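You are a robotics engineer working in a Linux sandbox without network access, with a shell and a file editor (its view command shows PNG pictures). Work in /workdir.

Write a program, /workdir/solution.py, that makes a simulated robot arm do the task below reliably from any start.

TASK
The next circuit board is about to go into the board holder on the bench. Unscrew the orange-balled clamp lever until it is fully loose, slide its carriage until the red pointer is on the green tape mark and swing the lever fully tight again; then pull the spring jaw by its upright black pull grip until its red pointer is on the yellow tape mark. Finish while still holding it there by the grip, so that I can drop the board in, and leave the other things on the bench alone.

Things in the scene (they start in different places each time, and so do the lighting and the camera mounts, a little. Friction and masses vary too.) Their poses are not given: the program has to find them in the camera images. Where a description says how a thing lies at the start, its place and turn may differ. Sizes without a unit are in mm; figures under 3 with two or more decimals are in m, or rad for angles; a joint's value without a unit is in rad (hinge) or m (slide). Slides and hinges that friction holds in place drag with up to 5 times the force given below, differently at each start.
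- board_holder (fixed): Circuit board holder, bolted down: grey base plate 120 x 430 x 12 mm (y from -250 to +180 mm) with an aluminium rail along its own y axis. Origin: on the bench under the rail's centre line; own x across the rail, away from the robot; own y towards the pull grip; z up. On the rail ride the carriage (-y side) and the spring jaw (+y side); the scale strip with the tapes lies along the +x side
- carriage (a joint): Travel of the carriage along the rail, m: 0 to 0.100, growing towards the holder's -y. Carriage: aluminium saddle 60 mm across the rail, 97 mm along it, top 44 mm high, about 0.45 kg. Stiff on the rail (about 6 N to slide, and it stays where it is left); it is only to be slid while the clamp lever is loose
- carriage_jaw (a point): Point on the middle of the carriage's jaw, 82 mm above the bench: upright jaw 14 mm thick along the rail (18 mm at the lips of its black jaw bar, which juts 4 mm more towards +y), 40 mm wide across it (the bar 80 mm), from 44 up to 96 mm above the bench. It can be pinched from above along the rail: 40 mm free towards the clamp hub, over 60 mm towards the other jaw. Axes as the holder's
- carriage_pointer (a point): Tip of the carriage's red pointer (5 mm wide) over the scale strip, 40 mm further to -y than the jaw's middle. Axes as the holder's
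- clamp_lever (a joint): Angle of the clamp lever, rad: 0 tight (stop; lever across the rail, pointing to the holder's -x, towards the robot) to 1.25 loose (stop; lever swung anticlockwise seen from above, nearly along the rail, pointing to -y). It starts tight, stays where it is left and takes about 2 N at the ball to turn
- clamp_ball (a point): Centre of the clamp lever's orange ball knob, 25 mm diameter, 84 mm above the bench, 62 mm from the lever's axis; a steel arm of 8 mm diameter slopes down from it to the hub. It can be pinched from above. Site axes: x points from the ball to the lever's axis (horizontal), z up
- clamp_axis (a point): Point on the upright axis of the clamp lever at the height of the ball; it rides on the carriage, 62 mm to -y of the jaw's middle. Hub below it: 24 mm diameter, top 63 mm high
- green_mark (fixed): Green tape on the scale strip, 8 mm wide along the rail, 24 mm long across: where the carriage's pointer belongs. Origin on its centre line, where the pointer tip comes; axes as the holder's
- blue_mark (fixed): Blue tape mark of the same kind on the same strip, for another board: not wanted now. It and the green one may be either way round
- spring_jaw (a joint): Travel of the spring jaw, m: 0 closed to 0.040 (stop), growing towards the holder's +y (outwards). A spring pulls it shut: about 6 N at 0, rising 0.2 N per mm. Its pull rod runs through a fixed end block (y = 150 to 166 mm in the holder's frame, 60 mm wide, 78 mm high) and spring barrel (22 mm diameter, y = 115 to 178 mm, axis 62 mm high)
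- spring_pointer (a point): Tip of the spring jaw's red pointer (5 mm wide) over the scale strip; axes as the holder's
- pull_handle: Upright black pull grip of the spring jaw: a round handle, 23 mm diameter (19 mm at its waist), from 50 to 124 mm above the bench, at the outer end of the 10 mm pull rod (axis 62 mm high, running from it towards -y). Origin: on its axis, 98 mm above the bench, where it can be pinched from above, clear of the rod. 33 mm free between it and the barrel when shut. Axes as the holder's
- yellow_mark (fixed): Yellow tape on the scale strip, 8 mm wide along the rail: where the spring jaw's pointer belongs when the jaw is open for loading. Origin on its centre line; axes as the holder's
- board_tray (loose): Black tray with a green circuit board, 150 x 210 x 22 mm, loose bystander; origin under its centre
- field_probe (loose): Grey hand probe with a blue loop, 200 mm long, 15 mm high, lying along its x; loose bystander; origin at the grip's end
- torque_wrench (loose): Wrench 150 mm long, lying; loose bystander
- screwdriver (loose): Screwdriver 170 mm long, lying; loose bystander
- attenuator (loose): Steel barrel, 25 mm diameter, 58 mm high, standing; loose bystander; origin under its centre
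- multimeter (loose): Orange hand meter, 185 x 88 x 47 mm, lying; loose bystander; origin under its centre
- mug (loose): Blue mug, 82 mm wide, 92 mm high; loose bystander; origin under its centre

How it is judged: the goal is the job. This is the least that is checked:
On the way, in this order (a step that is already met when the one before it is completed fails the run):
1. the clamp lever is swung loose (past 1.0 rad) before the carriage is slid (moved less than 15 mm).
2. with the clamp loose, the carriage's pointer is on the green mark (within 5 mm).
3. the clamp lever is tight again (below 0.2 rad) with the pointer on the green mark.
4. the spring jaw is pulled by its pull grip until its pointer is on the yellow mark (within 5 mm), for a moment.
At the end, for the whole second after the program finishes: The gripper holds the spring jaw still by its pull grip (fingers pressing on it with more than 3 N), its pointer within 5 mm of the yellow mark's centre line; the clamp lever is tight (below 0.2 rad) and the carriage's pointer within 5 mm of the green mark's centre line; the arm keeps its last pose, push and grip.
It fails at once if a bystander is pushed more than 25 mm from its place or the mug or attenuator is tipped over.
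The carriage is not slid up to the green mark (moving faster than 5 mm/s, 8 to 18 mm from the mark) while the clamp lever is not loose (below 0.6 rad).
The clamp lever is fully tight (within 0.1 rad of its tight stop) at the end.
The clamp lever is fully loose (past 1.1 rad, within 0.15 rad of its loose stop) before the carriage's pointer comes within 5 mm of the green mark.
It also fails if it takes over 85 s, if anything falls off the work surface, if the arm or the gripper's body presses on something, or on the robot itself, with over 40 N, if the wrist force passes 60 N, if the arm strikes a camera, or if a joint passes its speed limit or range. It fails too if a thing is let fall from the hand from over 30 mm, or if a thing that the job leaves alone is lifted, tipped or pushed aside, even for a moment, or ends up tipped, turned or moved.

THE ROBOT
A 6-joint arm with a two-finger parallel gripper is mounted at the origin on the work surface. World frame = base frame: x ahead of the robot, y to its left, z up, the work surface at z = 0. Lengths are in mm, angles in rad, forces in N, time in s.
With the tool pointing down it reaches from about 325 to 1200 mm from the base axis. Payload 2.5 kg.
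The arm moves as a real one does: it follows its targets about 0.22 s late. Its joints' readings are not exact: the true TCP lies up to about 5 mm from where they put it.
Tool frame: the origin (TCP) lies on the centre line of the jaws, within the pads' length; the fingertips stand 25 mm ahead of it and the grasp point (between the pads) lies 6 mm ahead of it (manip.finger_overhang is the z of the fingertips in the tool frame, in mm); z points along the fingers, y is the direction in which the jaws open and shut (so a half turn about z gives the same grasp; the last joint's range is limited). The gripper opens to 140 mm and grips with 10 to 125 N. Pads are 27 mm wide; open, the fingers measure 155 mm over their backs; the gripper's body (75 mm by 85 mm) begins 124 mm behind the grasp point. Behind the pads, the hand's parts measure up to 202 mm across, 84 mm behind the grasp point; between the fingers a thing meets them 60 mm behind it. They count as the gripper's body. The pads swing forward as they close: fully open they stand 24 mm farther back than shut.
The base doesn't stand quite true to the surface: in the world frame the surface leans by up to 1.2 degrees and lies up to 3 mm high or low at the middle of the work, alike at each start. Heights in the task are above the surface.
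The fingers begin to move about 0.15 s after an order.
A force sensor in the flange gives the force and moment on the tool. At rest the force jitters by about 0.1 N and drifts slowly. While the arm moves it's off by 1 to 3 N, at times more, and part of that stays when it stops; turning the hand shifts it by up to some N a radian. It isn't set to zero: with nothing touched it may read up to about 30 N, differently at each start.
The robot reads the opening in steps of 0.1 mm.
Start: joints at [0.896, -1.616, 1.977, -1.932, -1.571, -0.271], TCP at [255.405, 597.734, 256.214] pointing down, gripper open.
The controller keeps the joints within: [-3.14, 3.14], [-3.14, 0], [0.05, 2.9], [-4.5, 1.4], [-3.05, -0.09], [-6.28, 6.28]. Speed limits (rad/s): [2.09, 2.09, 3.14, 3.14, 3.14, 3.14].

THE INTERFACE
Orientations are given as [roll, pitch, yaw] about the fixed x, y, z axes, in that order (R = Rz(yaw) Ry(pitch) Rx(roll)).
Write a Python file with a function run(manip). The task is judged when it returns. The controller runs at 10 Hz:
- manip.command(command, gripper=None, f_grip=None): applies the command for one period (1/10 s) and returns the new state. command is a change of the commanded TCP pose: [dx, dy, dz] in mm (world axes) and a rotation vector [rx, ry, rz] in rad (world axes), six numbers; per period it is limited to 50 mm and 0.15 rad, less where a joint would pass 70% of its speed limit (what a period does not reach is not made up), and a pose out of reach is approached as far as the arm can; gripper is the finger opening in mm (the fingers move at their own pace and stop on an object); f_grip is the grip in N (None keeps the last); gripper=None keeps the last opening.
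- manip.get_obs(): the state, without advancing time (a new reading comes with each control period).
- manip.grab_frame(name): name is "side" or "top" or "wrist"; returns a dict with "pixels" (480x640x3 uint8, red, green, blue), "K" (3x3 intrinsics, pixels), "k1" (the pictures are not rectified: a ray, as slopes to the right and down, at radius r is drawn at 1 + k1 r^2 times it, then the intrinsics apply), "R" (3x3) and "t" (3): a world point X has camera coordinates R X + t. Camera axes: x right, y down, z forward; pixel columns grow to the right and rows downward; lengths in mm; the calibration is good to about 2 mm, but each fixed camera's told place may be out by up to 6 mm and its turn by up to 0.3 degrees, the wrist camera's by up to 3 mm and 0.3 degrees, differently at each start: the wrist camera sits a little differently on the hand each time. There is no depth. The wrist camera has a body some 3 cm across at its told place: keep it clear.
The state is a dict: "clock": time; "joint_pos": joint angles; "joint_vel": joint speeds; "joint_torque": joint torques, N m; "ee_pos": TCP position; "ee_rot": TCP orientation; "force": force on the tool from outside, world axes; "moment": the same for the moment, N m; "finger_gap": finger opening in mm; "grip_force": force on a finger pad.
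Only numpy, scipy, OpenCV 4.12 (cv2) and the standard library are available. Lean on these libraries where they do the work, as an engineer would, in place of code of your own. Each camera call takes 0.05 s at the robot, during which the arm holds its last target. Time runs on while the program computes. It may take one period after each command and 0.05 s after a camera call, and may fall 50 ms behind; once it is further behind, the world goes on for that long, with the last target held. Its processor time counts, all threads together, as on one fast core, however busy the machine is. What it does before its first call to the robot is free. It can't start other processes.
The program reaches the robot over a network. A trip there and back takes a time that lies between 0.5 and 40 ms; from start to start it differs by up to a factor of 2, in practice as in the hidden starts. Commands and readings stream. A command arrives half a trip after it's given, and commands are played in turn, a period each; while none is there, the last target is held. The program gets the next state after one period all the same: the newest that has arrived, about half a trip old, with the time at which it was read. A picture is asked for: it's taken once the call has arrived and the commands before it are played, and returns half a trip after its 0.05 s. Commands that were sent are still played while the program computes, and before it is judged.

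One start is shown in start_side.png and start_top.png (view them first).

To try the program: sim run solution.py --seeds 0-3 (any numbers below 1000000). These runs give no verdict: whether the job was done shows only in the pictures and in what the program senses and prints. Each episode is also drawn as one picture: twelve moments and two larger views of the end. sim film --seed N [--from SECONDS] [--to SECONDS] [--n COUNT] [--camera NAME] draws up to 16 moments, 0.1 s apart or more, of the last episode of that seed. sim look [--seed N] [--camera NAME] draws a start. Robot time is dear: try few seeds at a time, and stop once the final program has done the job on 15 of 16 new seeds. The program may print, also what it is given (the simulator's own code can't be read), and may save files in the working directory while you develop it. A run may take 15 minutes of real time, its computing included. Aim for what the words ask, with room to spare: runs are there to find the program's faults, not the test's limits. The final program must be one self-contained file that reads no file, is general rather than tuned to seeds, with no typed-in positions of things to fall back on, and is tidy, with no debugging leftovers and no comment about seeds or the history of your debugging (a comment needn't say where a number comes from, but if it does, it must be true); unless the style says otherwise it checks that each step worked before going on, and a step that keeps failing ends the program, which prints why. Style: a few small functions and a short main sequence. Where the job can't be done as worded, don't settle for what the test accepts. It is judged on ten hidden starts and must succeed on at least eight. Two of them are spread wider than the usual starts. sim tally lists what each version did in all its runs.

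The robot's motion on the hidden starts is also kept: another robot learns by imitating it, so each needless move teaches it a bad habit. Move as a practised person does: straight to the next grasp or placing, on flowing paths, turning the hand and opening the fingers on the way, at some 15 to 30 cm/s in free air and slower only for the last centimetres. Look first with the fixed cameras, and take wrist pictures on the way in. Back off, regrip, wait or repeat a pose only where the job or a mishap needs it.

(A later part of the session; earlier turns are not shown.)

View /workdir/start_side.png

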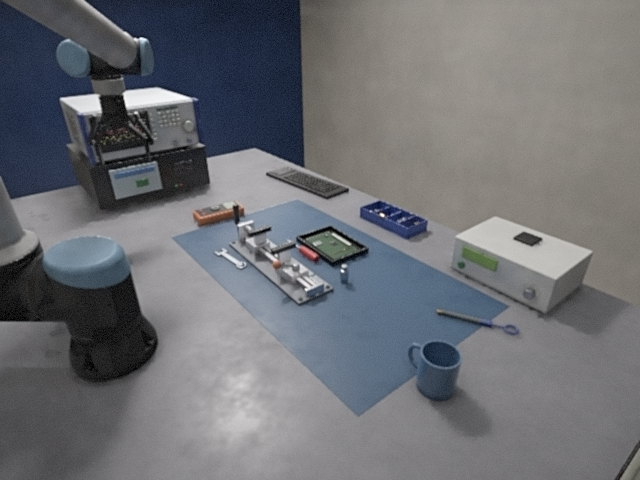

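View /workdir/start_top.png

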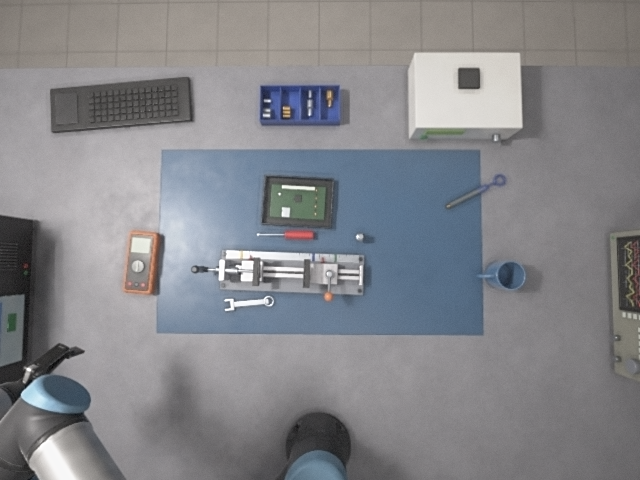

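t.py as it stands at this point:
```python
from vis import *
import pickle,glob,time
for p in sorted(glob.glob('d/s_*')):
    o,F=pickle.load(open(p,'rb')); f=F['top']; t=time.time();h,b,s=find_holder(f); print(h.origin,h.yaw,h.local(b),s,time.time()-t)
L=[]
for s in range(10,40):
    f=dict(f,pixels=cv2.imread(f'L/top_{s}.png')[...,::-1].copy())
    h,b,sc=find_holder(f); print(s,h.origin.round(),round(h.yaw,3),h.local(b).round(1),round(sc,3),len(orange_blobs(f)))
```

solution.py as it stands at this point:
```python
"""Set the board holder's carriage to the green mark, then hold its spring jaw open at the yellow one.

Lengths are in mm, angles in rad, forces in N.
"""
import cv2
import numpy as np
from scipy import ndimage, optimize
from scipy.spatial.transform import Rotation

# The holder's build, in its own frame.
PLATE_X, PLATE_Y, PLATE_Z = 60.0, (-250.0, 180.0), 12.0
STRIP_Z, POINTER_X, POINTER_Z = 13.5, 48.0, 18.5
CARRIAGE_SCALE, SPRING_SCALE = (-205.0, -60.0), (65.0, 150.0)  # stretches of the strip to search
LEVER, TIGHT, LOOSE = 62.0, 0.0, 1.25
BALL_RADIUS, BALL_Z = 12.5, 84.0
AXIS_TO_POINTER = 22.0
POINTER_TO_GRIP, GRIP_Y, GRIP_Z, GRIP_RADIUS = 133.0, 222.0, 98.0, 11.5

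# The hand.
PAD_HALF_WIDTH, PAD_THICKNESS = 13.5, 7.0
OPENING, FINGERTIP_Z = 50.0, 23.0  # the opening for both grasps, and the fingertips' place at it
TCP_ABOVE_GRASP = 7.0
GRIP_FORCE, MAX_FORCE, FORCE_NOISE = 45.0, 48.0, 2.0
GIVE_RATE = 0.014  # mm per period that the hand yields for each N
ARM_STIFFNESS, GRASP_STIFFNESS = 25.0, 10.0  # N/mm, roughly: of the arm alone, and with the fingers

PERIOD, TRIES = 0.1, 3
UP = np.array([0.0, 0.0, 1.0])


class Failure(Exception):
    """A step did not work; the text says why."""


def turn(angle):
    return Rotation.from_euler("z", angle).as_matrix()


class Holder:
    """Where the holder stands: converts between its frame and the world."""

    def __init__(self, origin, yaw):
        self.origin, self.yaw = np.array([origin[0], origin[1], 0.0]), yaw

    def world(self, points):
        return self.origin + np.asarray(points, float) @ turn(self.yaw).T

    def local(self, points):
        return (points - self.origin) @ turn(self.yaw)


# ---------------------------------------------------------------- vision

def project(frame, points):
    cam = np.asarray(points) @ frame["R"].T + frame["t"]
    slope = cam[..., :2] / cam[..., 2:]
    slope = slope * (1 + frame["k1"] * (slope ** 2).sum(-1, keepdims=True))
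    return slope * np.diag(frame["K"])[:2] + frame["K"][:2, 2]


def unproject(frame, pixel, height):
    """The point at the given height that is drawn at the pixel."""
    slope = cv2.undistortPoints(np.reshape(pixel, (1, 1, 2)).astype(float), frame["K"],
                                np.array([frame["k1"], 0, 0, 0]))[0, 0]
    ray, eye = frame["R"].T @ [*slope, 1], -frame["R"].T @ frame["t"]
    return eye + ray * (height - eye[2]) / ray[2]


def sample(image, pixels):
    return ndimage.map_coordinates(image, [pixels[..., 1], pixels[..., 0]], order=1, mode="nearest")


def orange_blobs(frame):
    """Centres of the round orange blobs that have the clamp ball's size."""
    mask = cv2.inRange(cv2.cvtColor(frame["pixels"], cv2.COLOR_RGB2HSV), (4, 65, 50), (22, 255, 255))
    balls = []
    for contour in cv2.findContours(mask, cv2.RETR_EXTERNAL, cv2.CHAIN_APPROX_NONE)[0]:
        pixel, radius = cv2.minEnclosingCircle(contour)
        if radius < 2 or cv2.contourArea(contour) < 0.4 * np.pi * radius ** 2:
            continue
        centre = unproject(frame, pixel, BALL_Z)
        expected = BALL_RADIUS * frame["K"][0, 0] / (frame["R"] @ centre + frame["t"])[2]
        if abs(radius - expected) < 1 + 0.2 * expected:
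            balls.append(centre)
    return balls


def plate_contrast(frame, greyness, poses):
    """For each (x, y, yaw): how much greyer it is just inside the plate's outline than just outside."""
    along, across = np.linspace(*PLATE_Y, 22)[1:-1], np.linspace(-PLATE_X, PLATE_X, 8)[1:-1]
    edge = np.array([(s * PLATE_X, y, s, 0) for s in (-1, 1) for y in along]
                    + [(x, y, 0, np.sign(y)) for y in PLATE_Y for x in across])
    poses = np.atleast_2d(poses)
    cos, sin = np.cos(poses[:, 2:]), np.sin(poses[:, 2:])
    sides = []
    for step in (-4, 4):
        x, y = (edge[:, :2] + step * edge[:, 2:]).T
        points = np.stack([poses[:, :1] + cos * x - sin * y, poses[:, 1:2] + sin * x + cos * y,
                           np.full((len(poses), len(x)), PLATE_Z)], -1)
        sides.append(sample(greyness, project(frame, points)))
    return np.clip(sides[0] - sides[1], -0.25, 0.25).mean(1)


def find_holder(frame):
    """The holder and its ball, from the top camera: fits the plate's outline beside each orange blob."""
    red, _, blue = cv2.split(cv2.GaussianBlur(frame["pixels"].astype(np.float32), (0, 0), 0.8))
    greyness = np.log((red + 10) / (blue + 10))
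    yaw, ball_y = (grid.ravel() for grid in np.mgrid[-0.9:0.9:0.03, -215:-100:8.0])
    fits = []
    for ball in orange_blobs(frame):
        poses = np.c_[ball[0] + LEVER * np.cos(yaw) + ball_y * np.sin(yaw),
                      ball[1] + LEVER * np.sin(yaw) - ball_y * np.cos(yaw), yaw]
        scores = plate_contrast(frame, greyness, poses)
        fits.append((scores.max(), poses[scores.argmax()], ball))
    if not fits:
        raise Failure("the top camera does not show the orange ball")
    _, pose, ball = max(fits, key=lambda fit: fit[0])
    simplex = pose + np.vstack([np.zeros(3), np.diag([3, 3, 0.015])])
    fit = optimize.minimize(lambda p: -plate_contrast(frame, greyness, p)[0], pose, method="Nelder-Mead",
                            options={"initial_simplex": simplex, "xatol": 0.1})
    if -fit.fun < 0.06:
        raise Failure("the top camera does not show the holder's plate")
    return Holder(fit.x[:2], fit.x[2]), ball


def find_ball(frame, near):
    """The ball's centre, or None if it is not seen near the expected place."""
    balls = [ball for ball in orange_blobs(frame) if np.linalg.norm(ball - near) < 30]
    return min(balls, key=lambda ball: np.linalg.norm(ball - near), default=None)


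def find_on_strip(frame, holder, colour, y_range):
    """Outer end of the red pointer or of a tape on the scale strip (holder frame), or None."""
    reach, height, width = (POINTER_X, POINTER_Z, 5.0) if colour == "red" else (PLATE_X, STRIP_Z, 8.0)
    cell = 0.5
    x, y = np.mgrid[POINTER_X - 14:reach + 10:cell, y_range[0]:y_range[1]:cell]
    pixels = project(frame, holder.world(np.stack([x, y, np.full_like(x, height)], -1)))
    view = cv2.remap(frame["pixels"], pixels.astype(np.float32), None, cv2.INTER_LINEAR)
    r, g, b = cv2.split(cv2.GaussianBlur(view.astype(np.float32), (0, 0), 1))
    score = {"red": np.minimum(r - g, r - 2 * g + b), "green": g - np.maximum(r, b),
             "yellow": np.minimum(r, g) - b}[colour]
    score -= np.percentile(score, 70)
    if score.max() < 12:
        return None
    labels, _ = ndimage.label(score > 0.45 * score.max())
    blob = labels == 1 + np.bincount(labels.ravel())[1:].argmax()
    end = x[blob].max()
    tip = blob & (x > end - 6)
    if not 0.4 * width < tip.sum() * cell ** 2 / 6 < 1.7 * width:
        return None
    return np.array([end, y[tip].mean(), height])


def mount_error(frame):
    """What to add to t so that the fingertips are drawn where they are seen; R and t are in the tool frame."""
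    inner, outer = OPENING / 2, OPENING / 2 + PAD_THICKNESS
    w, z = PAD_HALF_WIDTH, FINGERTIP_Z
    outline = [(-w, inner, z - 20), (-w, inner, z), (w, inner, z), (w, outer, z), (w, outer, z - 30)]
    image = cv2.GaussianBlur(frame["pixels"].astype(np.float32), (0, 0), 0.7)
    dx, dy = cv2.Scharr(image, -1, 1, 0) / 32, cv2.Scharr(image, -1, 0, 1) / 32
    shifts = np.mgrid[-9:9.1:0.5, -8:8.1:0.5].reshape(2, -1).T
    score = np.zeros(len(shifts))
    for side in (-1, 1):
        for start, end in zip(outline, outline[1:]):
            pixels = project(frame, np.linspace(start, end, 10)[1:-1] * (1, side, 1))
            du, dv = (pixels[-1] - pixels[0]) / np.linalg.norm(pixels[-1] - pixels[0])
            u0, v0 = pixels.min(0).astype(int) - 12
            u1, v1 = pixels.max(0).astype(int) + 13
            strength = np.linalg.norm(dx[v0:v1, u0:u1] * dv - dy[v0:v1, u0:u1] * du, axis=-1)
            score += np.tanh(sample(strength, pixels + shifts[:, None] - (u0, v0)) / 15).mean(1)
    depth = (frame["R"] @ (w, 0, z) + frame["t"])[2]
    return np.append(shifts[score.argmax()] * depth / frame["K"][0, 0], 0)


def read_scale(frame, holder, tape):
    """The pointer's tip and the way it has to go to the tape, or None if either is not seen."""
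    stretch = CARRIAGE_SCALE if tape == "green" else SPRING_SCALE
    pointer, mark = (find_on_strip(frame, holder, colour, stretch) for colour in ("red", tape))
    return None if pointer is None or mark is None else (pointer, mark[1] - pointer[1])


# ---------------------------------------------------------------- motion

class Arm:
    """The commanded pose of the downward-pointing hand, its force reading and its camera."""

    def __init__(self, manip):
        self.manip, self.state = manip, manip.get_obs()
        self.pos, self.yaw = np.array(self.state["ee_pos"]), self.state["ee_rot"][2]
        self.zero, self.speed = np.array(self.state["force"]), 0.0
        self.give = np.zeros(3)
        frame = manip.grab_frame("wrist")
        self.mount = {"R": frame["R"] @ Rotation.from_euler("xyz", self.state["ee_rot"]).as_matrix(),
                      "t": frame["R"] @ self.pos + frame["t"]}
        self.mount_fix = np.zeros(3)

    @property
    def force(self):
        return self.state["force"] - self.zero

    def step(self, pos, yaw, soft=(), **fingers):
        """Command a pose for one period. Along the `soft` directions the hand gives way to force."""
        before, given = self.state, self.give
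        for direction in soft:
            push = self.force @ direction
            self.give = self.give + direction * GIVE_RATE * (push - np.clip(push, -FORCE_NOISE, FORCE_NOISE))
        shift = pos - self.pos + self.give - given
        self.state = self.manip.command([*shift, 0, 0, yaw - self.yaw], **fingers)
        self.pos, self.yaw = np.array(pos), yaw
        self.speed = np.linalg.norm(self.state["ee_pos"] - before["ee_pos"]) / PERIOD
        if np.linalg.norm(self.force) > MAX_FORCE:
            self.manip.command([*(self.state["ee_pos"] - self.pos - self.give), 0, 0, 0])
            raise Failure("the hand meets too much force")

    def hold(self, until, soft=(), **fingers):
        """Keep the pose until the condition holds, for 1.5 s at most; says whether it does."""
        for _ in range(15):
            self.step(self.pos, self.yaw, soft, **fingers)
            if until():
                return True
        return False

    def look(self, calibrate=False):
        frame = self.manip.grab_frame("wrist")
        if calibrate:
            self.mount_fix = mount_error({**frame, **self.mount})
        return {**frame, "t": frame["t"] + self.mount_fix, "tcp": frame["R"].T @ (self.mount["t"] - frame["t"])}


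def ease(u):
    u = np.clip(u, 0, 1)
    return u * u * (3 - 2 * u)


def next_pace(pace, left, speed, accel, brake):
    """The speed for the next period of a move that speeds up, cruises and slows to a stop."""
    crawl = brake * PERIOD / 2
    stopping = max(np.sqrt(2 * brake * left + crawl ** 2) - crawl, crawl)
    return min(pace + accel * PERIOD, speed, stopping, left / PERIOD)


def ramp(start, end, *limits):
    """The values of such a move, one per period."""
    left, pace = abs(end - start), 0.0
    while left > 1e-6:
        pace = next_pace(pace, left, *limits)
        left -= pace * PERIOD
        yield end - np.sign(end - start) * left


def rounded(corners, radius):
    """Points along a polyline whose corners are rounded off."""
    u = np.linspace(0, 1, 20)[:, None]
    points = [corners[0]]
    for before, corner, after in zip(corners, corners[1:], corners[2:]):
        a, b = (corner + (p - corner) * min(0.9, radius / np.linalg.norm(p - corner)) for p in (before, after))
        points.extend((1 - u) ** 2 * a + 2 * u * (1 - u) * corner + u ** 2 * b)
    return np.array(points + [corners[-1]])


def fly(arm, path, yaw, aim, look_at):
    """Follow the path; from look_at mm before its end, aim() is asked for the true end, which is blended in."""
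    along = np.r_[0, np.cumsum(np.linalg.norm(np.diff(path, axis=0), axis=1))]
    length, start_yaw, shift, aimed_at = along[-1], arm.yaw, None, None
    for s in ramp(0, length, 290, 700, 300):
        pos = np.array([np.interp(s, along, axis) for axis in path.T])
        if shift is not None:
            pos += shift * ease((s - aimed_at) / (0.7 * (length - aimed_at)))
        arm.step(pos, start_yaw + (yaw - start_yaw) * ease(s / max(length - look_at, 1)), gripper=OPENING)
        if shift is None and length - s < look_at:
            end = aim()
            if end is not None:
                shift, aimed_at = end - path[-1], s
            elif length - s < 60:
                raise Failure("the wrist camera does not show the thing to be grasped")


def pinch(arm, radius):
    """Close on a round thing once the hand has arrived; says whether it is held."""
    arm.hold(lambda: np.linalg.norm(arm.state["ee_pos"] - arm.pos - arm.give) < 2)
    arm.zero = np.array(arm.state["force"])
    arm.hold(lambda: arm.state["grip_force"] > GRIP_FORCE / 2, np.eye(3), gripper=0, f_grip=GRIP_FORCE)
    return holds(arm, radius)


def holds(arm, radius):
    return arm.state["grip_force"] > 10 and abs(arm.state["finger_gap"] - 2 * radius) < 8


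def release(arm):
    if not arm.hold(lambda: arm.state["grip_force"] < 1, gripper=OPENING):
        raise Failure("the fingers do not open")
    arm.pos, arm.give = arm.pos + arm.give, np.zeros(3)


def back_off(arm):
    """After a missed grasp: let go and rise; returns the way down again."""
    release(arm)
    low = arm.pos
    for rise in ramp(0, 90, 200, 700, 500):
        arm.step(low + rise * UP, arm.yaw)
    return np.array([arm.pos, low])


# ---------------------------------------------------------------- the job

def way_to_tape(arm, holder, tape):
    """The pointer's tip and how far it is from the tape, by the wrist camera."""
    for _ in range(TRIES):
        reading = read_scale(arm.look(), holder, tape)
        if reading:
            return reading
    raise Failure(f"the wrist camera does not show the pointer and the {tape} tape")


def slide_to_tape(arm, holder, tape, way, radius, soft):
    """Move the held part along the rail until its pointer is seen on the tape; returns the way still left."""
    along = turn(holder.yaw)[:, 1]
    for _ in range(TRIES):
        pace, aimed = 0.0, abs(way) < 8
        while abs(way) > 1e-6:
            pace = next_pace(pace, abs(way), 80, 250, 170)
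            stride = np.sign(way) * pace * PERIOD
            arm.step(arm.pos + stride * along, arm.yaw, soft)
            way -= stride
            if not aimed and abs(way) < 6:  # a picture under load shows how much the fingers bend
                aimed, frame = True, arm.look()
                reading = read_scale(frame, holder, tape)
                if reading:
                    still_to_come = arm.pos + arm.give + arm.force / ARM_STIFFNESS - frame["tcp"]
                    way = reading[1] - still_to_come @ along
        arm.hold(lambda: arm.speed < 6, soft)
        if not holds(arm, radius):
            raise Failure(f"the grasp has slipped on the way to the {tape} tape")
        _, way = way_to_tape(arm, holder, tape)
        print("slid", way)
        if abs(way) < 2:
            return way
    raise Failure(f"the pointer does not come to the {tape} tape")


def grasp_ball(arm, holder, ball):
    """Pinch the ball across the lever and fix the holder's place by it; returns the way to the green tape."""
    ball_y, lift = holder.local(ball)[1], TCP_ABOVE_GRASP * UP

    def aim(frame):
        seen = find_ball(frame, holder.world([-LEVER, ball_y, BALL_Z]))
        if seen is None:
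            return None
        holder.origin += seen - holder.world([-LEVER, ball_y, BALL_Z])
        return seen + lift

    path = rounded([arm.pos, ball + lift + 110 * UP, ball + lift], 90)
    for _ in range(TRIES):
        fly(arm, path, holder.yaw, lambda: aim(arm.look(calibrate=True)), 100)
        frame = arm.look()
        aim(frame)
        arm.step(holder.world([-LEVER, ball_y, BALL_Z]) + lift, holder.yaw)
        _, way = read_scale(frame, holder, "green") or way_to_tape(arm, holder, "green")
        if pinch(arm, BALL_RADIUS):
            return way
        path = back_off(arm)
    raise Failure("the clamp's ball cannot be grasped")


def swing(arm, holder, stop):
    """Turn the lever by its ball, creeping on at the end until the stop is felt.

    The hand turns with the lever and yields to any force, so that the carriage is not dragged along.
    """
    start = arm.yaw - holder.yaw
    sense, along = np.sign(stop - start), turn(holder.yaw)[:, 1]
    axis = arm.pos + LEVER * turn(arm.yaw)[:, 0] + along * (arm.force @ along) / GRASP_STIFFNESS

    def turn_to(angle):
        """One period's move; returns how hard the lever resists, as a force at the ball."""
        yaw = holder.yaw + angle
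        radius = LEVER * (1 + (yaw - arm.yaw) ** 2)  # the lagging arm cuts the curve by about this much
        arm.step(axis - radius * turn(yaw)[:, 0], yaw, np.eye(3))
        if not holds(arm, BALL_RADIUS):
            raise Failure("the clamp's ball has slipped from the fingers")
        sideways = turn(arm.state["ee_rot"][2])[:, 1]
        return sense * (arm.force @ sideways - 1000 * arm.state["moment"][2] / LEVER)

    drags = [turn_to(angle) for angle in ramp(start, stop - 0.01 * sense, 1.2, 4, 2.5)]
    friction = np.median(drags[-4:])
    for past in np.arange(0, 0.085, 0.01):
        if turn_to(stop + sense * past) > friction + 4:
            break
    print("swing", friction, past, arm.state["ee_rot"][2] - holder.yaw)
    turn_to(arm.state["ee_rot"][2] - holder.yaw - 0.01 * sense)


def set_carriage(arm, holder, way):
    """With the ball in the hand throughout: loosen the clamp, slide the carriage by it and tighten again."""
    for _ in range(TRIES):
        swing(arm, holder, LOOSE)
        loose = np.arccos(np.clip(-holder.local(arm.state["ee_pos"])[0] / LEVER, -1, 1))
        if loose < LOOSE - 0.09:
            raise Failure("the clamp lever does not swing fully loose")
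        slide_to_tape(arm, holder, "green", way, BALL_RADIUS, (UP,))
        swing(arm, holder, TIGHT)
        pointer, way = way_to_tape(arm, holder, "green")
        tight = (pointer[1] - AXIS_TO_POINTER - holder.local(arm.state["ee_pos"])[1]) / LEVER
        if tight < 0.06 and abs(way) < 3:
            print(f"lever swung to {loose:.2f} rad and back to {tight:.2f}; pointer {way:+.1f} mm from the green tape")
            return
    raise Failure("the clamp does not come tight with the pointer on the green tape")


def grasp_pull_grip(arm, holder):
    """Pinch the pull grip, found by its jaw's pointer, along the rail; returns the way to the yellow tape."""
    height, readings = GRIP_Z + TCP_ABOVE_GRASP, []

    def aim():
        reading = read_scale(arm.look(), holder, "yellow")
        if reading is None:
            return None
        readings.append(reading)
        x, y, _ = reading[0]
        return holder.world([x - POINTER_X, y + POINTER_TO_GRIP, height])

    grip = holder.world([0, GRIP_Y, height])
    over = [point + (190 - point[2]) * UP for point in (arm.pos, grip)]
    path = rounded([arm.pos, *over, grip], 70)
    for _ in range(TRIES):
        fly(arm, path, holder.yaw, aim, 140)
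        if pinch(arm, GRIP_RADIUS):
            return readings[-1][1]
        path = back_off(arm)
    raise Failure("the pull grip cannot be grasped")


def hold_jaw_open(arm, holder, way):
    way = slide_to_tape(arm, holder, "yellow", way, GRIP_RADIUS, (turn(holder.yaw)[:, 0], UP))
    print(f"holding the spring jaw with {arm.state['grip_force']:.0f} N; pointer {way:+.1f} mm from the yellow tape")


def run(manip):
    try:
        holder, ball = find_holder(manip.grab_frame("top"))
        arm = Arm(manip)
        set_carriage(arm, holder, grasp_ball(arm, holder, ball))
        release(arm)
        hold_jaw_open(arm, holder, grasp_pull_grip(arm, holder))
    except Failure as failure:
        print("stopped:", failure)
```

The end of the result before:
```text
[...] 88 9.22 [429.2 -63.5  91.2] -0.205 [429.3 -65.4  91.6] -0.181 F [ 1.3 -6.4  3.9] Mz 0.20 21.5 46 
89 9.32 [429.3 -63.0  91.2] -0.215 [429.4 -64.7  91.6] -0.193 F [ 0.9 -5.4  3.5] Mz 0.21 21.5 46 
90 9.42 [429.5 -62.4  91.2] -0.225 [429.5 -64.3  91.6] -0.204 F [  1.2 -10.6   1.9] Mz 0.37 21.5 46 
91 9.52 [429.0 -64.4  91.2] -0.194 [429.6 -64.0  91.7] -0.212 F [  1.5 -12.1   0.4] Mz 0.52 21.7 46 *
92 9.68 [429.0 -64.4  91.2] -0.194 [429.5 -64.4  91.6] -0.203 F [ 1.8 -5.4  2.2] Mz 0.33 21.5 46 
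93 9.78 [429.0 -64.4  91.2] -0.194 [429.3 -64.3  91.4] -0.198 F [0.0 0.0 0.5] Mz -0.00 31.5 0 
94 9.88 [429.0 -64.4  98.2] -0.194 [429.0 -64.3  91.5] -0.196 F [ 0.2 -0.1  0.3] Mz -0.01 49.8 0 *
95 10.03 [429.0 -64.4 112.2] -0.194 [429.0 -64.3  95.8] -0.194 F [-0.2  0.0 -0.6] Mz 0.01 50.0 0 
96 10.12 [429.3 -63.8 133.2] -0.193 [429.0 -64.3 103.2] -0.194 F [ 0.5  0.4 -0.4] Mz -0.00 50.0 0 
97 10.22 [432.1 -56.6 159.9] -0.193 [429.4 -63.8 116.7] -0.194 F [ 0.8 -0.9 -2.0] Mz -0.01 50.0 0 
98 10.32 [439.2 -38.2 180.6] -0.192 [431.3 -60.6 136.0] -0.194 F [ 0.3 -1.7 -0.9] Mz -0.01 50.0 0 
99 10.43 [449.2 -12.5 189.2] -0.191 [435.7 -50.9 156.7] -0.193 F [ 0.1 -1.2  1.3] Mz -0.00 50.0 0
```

```bash
cd /workdir; sed -i '/print("swing"/d;/print("slid"/d' arm.py; sed -i 's/(4, 65, 50), (22, 255, 255)/(3, 65, 45), (23, 255, 255)/' vis.py; cat vis.py arm.py > solution.py
cat > t3.py <<'E'
import pickle,glob,re
src=open('solution.py').read().replace("    if score.max() < 12:","    LAST[0]=score.max()\n    if score.max() < 12:")
LAST=[0]; exec(src)
S={}
for p in glob.glob('d/r_*'):
    log,fr=pickle.load(open(p,'rb')); h,b=find_holder(fr[0][2]); bb=find_ball(fr[3][2],b); h.origin+=bb-b
    for f in fr[3:]:
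        for c,r in [('red',CARRIAGE_SCALE),('green',CARRIAGE_SCALE),('red',SPRING_SCALE),('yellow',SPRING_SCALE)]:
            if find_on_strip(f[2],h,c,r) is not None: S.setdefault(c,[]).append(round(float(LAST[0])))
for c in S: print(c,sorted(S[c])[:8],len(S[c]))
f=fr[0][2]; ok=0
for s in range(10,40):
    h,b=find_holder(dict(f,pixels=cv2.imread(f'L/top_{s}.png')[...,::-1].copy())); l=h.local(b); ok+=abs(l[0]+62)<6 and abs(l[1]+151)<14
print(ok)
E
python3 t3.py
cp solution.py p3.py; cat >> p3.py <<'E'

_pinch=pinch; N=[0]
def pinch(arm,r):
    N[0]+=1
    return _pinch(arm,r) and N[0]%2==0
E
sim run p3.py --seeds 2; cat solution.py
```

```text
red [52, 53, 57, 62, 67, 69, 70, 70] 58
green [13, 14, 14, 14, 14, 14, 14, 15] 33
yellow [46, 48, 48, 49, 51, 55, 55, 55] 24
30
seed 2: ran (19.88 s)
  peaks (forces smoothed over 0.04 s; joint_speed as a share of its limit): {'wrist_N': 19.63, 'joint_speed': 0.4}
  printed:
    lever swung to 1.25 rad and back to 0.02; pointer -1.0 mm from the green tape
    holding the spring jaw with 47 N; pointer +0.6 mm from the yellow tape
seed 2 drawn, picture: /workdir/pics/film_15_2.png
1 run
"""Set the board holder's carriage to the green mark, then hold its spring jaw open at the yellow one.

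Lengths are in mm, angles in rad, forces in N.
"""
import cv2
import numpy as np
from scipy import ndimage, optimize
from scipy.spatial.transform import Rotation

# The holder's build, in its own frame.
PLATE_X, PLATE_Y, PLATE_Z = 60.0, (-250.0, 180.0), 12.0
STRIP_Z, POINTER_X, POINTER_Z = 13.5, 48.0, 18.5
CARRIAGE_SCALE, SPRING_SCALE = (-205.0, -60.0), (65.0, 150.0)  # stretches of the strip to search
LEVER, TIGHT, LOOSE = 62.0, 0.0, 1.25
BALL_RADIUS, BALL_Z = 12.5, 84.0
AXIS_TO_POINTER = 22.0
POINTER_TO_GRIP, GRIP_Y, GRIP_Z, GRIP_RADIUS = 133.0, 222.0, 98.0, 11.5

# The hand.
PAD_HALF_WIDTH, PAD_THICKNESS = 13.5, 7.0
OPENING, FINGERTIP_Z = 50.0, 23.0  # the opening for both grasps, and the fingertips' place at it
TCP_ABOVE_GRASP = 7.0
GRIP_FORCE, MAX_FORCE, FORCE_NOISE = 45.0, 48.0, 2.0
GIVE_RATE = 0.014  # mm per period that the hand yields for each N
ARM_STIFFNESS, GRASP_STIFFNESS = 25.0, 10.0  # N/mm, roughly: of the arm alone, and with the fingers

PERIOD, TRIES = 0.1, 3
UP = np.array([0.0, 0.0, 1.0])


class Failure(Exception):
    """A step did not work; the text says why."""


def turn(angle):
    return Rotation.from_euler("z", angle).as_matrix()


class Holder:
    """Where the holder stands: converts between its frame and the world."""

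    def __init__(self, origin, yaw):
        self.origin, self.yaw = np.array([origin[0], origin[1], 0.0]), yaw

    def world(self, points):
        return self.origin + np.asarray(points, float) @ turn(self.yaw).T

    def local(self, points):
        return (points - self.origin) @ turn(self.yaw)


# ---------------------------------------------------------------- vision

def project(frame, points):
    cam = np.asarray(points) @ frame["R"].T + frame["t"]
    slope = cam[..., :2] / cam[..., 2:]
    slope = slope * (1 + frame["k1"] * (slope ** 2).sum(-1, keepdims=True))
    return slope * np.diag(frame["K"])[:2] + frame["K"][:2, 2]


def unproject(frame, pixel, height):
    """The point at the given height that is drawn at the pixel."""
    slope = cv2.undistortPoints(np.reshape(pixel, (1, 1, 2)).astype(float), frame["K"],
                                np.array([frame["k1"], 0, 0, 0]))[0, 0]
    ray, eye = frame["R"].T @ [*slope, 1], -frame["R"].T @ frame["t"]
    return eye + ray * (height - eye[2]) / ray[2]


def sample(image, pixels):
    return ndimage.map_coordinates(image, [pixels[..., 1], pixels[..., 0]], order=1, mode="nearest")


def orange_blobs(frame):
    """Centres of the round orange blobs that have the clamp ball's size."""
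    mask = cv2.inRange(cv2.cvtColor(frame["pixels"], cv2.COLOR_RGB2HSV), (3, 65, 45), (23, 255, 255))
    balls = []
    for contour in cv2.findContours(mask, cv2.RETR_EXTERNAL, cv2.CHAIN_APPROX_NONE)[0]:
        pixel, radius = cv2.minEnclosingCircle(contour)
        if radius < 2 or cv2.contourArea(contour) < 0.4 * np.pi * radius ** 2:
            continue
        centre = unproject(frame, pixel, BALL_Z)
        expected = BALL_RADIUS * frame["K"][0, 0] / (frame["R"] @ centre + frame["t"])[2]
        if abs(radius - expected) < 1 + 0.2 * expected:
            balls.append(centre)
    return balls


def plate_contrast(frame, greyness, poses):
    """For each (x, y, yaw): how much greyer it is just inside the plate's outline than just outside."""
    along, across = np.linspace(*PLATE_Y, 22)[1:-1], np.linspace(-PLATE_X, PLATE_X, 8)[1:-1]
    edge = np.array([(s * PLATE_X, y, s, 0) for s in (-1, 1) for y in along]
                    + [(x, y, 0, np.sign(y)) for y in PLATE_Y for x in across])
    poses = np.atleast_2d(poses)
    cos, sin = np.cos(poses[:, 2:]), np.sin(poses[:, 2:])
    sides = []
    for step in (-4, 4):
        x, y = (edge[:, :2] + step * edge[:, 2:]).T
        points = np.stack([poses[:, :1] + cos * x - sin * y, poses[:, 1:2] + sin * x + cos * y,
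                           np.full((len(poses), len(x)), PLATE_Z)], -1)
        sides.append(sample(greyness, project(frame, points)))
    return np.clip(sides[0] - sides[1], -0.25, 0.25).mean(1)


def find_holder(frame):
    """The holder and its ball, from the top camera: fits the plate's outline beside each orange blob."""
    red, _, blue = cv2.split(cv2.GaussianBlur(frame["pixels"].astype(np.float32), (0, 0), 0.8))
    greyness = np.log((red + 10) / (blue + 10))
    yaw, ball_y = (grid.ravel() for grid in np.mgrid[-0.9:0.9:0.03, -215:-100:8.0])
    fits = []
    for ball in orange_blobs(frame):
        poses = np.c_[ball[0] + LEVER * np.cos(yaw) + ball_y * np.sin(yaw),
                      ball[1] + LEVER * np.sin(yaw) - ball_y * np.cos(yaw), yaw]
        scores = plate_contrast(frame, greyness, poses)
        fits.append((scores.max(), poses[scores.argmax()], ball))
    if not fits:
        raise Failure("the top camera does not show the orange ball")
    _, pose, ball = max(fits, key=lambda fit: fit[0])
    simplex = pose + np.vstack([np.zeros(3), np.diag([3, 3, 0.015])])
    fit = optimize.minimize(lambda p: -plate_contrast(frame, greyness, p)[0], pose, method="Nelder-Mead",
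                            options={"initial_simplex": simplex, "xatol": 0.1})
    if -fit.fun < 0.06:
        raise Failure("the top camera does not show the holder's plate")
    return Holder(fit.x[:2], fit.x[2]), ball


def find_ball(frame, near):
    """The ball's centre, or None if it is not seen near the expected place."""
    balls = [ball for ball in orange_blobs(frame) if np.linalg.norm(ball - near) < 30]
    return min(balls, key=lambda ball: np.linalg.norm(ball - near), default=None)


def find_on_strip(frame, holder, colour, y_range):
    """Outer end of the red pointer or of a tape on the scale strip (holder frame), or None."""
    reach, height, width = (POINTER_X, POINTER_Z, 5.0) if colour == "red" else (PLATE_X, STRIP_Z, 8.0)
    cell = 0.5
    x, y = np.mgrid[POINTER_X - 14:reach + 10:cell, y_range[0]:y_range[1]:cell]
    pixels = project(frame, holder.world(np.stack([x, y, np.full_like(x, height)], -1)))
    view = cv2.remap(frame["pixels"], pixels.astype(np.float32), None, cv2.INTER_LINEAR)
    r, g, b = cv2.split(cv2.GaussianBlur(view.astype(np.float32), (0, 0), 1))
    score = {"red": np.minimum(r - g, r - 2 * g + b), "green": g - np.maximum(r, b),
             "yellow": np.minimum(r, g) - b}[colour]
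    score -= np.percentile(score, 70)
    if score.max() < 12:
        return None
    labels, _ = ndimage.label(score > 0.45 * score.max())
    blob = labels == 1 + np.bincount(labels.ravel())[1:].argmax()
    end = x[blob].max()
    tip = blob & (x > end - 6)
    if not 0.4 * width < tip.sum() * cell ** 2 / 6 < 1.7 * width:
        return None
    return np.array([end, y[tip].mean(), height])


def mount_error(frame):
    """What to add to t so that the fingertips are drawn where they are seen; R and t are in the tool frame."""
    inner, outer = OPENING / 2, OPENING / 2 + PAD_THICKNESS
    w, z = PAD_HALF_WIDTH, FINGERTIP_Z
    outline = [(-w, inner, z - 20), (-w, inner, z), (w, inner, z), (w, outer, z), (w, outer, z - 30)]
    image = cv2.GaussianBlur(frame["pixels"].astype(np.float32), (0, 0), 0.7)
    dx, dy = cv2.Scharr(image, -1, 1, 0) / 32, cv2.Scharr(image, -1, 0, 1) / 32
    shifts = np.mgrid[-9:9.1:0.5, -8:8.1:0.5].reshape(2, -1).T
    score = np.zeros(len(shifts))
    for side in (-1, 1):
        for start, end in zip(outline, outline[1:]):
            pixels = project(frame, np.linspace(start, end, 10)[1:-1] * (1, side, 1))
            du, dv = (pixels[-1] - pixels[0]) / np.linalg.norm(pixels[-1] - pixels[0])
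            u0, v0 = pixels.min(0).astype(int) - 12
            u1, v1 = pixels.max(0).astype(int) + 13
            strength = np.linalg.norm(dx[v0:v1, u0:u1] * dv - dy[v0:v1, u0:u1] * du, axis=-1)
            score += np.tanh(sample(strength, pixels + shifts[:, None] - (u0, v0)) / 15).mean(1)
    depth = (frame["R"] @ (w, 0, z) + frame["t"])[2]
    return np.append(shifts[score.argmax()] * depth / frame["K"][0, 0], 0)


def read_scale(frame, holder, tape):
    """The pointer's tip and the way it has to go to the tape, or None if either is not seen."""
    stretch = CARRIAGE_SCALE if tape == "green" else SPRING_SCALE
    pointer, mark = (find_on_strip(frame, holder, colour, stretch) for colour in ("red", tape))
    return None if pointer is None or mark is None else (pointer, mark[1] - pointer[1])


# ---------------------------------------------------------------- motion

class Arm:
    """The commanded pose of the downward-pointing hand, its force reading and its camera."""

    def __init__(self, manip):
        self.manip, self.state = manip, manip.get_obs()
        self.pos, self.yaw = np.array(self.state["ee_pos"]), self.state["ee_rot"][2]
        self.zero, self.speed = np.array(self.state["force"]), 0.0
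        self.give = np.zeros(3)
        frame = manip.grab_frame("wrist")
        self.mount = {"R": frame["R"] @ Rotation.from_euler("xyz", self.state["ee_rot"]).as_matrix(),
                      "t": frame["R"] @ self.pos + frame["t"]}
        self.mount_fix = np.zeros(3)

    @property
    def force(self):
        return self.state["force"] - self.zero

    def step(self, pos, yaw, soft=(), **fingers):
        """Command a pose for one period. Along the `soft` directions the hand gives way to force."""
        before, given = self.state, self.give
        for direction in soft:
            push = self.force @ direction
            self.give = self.give + direction * GIVE_RATE * (push - np.clip(push, -FORCE_NOISE, FORCE_NOISE))
        shift = pos - self.pos + self.give - given
        self.state = self.manip.command([*shift, 0, 0, yaw - self.yaw], **fingers)
        self.pos, self.yaw = np.array(pos), yaw
        self.speed = np.linalg.norm(self.state["ee_pos"] - before["ee_pos"]) / PERIOD
        if np.linalg.norm(self.force) > MAX_FORCE:
            self.manip.command([*(self.state["ee_pos"] - self.pos - self.give), 0, 0, 0])
            raise Failure("the hand meets too much force")

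    def hold(self, until, soft=(), **fingers):
        """Keep the pose until the condition holds, for 1.5 s at most; says whether it does."""
        for _ in range(15):
            self.step(self.pos, self.yaw, soft, **fingers)
            if until():
                return True
        return False

    def look(self, calibrate=False):
        frame = self.manip.grab_frame("wrist")
        if calibrate:
            self.mount_fix = mount_error({**frame, **self.mount})
        return {**frame, "t": frame["t"] + self.mount_fix, "tcp": frame["R"].T @ (self.mount["t"] - frame["t"])}


def ease(u):
    u = np.clip(u, 0, 1)
    return u * u * (3 - 2 * u)


def next_pace(pace, left, speed, accel, brake):
    """The speed for the next period of a move that speeds up, cruises and slows to a stop."""
    crawl = brake * PERIOD / 2
    stopping = max(np.sqrt(2 * brake * left + crawl ** 2) - crawl, crawl)
    return min(pace + accel * PERIOD, speed, stopping, left / PERIOD)


def ramp(start, end, *limits):
    """The values of such a move, one per period."""
    left, pace = abs(end - start), 0.0
    while left > 1e-6:
        pace = next_pace(pace, left, *limits)
        left -= pace * PERIOD
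        yield end - np.sign(end - start) * left


def rounded(corners, radius):
    """Points along a polyline whose corners are rounded off."""
    u = np.linspace(0, 1, 20)[:, None]
    points = [corners[0]]
    for before, corner, after in zip(corners, corners[1:], corners[2:]):
        a, b = (corner + (p - corner) * min(0.9, radius / np.linalg.norm(p - corner)) for p in (before, after))
        points.extend((1 - u) ** 2 * a + 2 * u * (1 - u) * corner + u ** 2 * b)
    return np.array(points + [corners[-1]])


def fly(arm, path, yaw, aim, look_at):
    """Follow the path; from look_at mm before its end, aim() is asked for the true end, which is blended in."""
    along = np.r_[0, np.cumsum(np.linalg.norm(np.diff(path, axis=0), axis=1))]
    length, start_yaw, shift, aimed_at = along[-1], arm.yaw, None, None
    for s in ramp(0, length, 290, 700, 300):
        pos = np.array([np.interp(s, along, axis) for axis in path.T])
        if shift is not None:
            pos += shift * ease((s - aimed_at) / (0.7 * (length - aimed_at)))
        arm.step(pos, start_yaw + (yaw - start_yaw) * ease(s / max(length - look_at, 1)), gripper=OPENING)
        if shift is None and length - s < look_at:
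            end = aim()
            if end is not None:
                shift, aimed_at = end - path[-1], s
            elif length - s < 60:
                raise Failure("the wrist camera does not show the thing to be grasped")


def pinch(arm, radius):
    """Close on a round thing once the hand has arrived; says whether it is held."""
    arm.hold(lambda: np.linalg.norm(arm.state["ee_pos"] - arm.pos - arm.give) < 2)
    arm.zero = np.array(arm.state["force"])
    arm.hold(lambda: arm.state["grip_force"] > GRIP_FORCE / 2, np.eye(3), gripper=0, f_grip=GRIP_FORCE)
    return holds(arm, radius)


def holds(arm, radius):
    return arm.state["grip_force"] > 10 and abs(arm.state["finger_gap"] - 2 * radius) < 8


def release(arm):
    if not arm.hold(lambda: arm.state["grip_force"] < 1, gripper=OPENING):
        raise Failure("the fingers do not open")
    arm.pos, arm.give = arm.pos + arm.give, np.zeros(3)


def back_off(arm):
    """After a missed grasp: let go and rise; returns the way down again."""
    release(arm)
    low = arm.pos
    for rise in ramp(0, 90, 200, 700, 500):
        arm.step(low + rise * UP, arm.yaw)
    return np.array([arm.pos, low])


# ---------------------------------------------------------------- the job

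def way_to_tape(arm, holder, tape):
    """The pointer's tip and how far it is from the tape, by the wrist camera."""
    for _ in range(TRIES):
        reading = read_scale(arm.look(), holder, tape)
        if reading:
            return reading
    raise Failure(f"the wrist camera does not show the pointer and the {tape} tape")


def slide_to_tape(arm, holder, tape, way, radius, soft):
    """Move the held part along the rail until its pointer is seen on the tape; returns the way still left."""
    along = turn(holder.yaw)[:, 1]
    for _ in range(TRIES):
        pace, aimed = 0.0, abs(way) < 8
        while abs(way) > 1e-6:
            pace = next_pace(pace, abs(way), 80, 250, 170)
            stride = np.sign(way) * pace * PERIOD
            arm.step(arm.pos + stride * along, arm.yaw, soft)
            way -= stride
            if not aimed and abs(way) < 6:  # a picture under load shows how much the fingers bend
                aimed, frame = True, arm.look()
                reading = read_scale(frame, holder, tape)
                if reading:
                    still_to_come = arm.pos + arm.give + arm.force / ARM_STIFFNESS - frame["tcp"]
                    way = reading[1] - still_to_come @ along
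        arm.hold(lambda: arm.speed < 6, soft)
        if not holds(arm, radius):
            raise Failure(f"the grasp has slipped on the way to the {tape} tape")
        _, way = way_to_tape(arm, holder, tape)
        if abs(way) < 2:
            return way
    raise Failure(f"the pointer does not come to the {tape} tape")


def grasp_ball(arm, holder, ball):
    """Pinch the ball across the lever and fix the holder's place by it; returns the way to the green tape."""
    ball_y, lift = holder.local(ball)[1], TCP_ABOVE_GRASP * UP

    def aim(frame):
        seen = find_ball(frame, holder.world([-LEVER, ball_y, BALL_Z]))
        if seen is None:
            return None
        holder.origin += seen - holder.world([-LEVER, ball_y, BALL_Z])
        return seen + lift

    path = rounded([arm.pos, ball + lift + 110 * UP, ball + lift], 90)
    for _ in range(TRIES):
        fly(arm, path, holder.yaw, lambda: aim(arm.look(calibrate=True)), 100)
        frame = arm.look()
        aim(frame)
        arm.step(holder.world([-LEVER, ball_y, BALL_Z]) + lift, holder.yaw)
        _, way = read_scale(frame, holder, "green") or way_to_tape(arm, holder, "green")
        if pinch(arm, BALL_RADIUS):
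            return way
        path = back_off(arm)
    raise Failure("the clamp's ball cannot be grasped")


def swing(arm, holder, stop):
    """Turn the lever by its ball, creeping on at the end until the stop is felt.

    The hand turns with the lever and yields to any force, so that the carriage is not dragged along.
    """
    start = arm.yaw - holder.yaw
    sense, along = np.sign(stop - start), turn(holder.yaw)[:, 1]
    axis = arm.pos + LEVER * turn(arm.yaw)[:, 0] + along * (arm.force @ along) / GRASP_STIFFNESS

    def turn_to(angle):
        """One period's move; returns how hard the lever resists, as a force at the ball."""
        yaw = holder.yaw + angle
        radius = LEVER * (1 + (yaw - arm.yaw) ** 2)  # the lagging arm cuts the curve by about this much
        arm.step(axis - radius * turn(yaw)[:, 0], yaw, np.eye(3))
        if not holds(arm, BALL_RADIUS):
            raise Failure("the clamp's ball has slipped from the fingers")
        sideways = turn(arm.state["ee_rot"][2])[:, 1]
        return sense * (arm.force @ sideways - 1000 * arm.state["moment"][2] / LEVER)

    drags = [turn_to(angle) for angle in ramp(start, stop - 0.01 * sense, 1.2, 4, 2.5)]
    friction = np.median(drags[-4:])
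    for past in np.arange(0, 0.085, 0.01):
        if turn_to(stop + sense * past) > friction + 4:
            break
    turn_to(arm.state["ee_rot"][2] - holder.yaw - 0.01 * sense)


def set_carriage(arm, holder, way):
    """With the ball in the hand throughout: loosen the clamp, slide the carriage by it and tighten again."""
    for _ in range(TRIES):
        swing(arm, holder, LOOSE)
        loose = np.arccos(np.clip(-holder.local(arm.state["ee_pos"])[0] / LEVER, -1, 1))
        if loose < LOOSE - 0.09:
            raise Failure("the clamp lever does not swing fully loose")
        slide_to_tape(arm, holder, "green", way, BALL_RADIUS, (UP,))
        swing(arm, holder, TIGHT)
        pointer, way = way_to_tape(arm, holder, "green")
        tight = (pointer[1] - AXIS_TO_POINTER - holder.local(arm.state["ee_pos"])[1]) / LEVER
        if tight < 0.06 and abs(way) < 3:
            print(f"lever swung to {loose:.2f} rad and back to {tight:.2f}; pointer {way:+.1f} mm from the green tape")
            return
    raise Failure("the clamp does not come tight with the pointer on the green tape")


def grasp_pull_grip(arm, holder):
    """Pinch the pull grip, found by its jaw's pointer, along the rail; returns the way to the yellow tape."""
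    height, readings = GRIP_Z + TCP_ABOVE_GRASP, []

    def aim():
        reading = read_scale(arm.look(), holder, "yellow")
        if reading is None:
            return None
        readings.append(reading)
        x, y, _ = reading[0]
        return holder.world([x - POINTER_X, y + POINTER_TO_GRIP, height])

    grip = holder.world([0, GRIP_Y, height])
    over = [point + (190 - point[2]) * UP for point in (arm.pos, grip)]
    path = rounded([arm.pos, *over, grip], 70)
    for _ in range(TRIES):
        fly(arm, path, holder.yaw, aim, 140)
        if pinch(arm, GRIP_RADIUS):
            return readings[-1][1]
        path = back_off(arm)
    raise Failure("the pull grip cannot be grasped")


def hold_jaw_open(arm, holder, way):
    way = slide_to_tape(arm, holder, "yellow", way, GRIP_RADIUS, (turn(holder.yaw)[:, 0], UP))
    print(f"holding the spring jaw with {arm.state['grip_force']:.0f} N; pointer {way:+.1f} mm from the yellow tape")


def run(manip):
    try:
        holder, ball = find_holder(manip.grab_frame("top"))
        arm = Arm(manip)
        set_carriage(arm, holder, grasp_ball(arm, holder, ball))
        release(arm)
        hold_jaw_open(arm, holder, grasp_pull_grip(arm, holder))
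    except Failure as failure:
        print("stopped:", failure)
```

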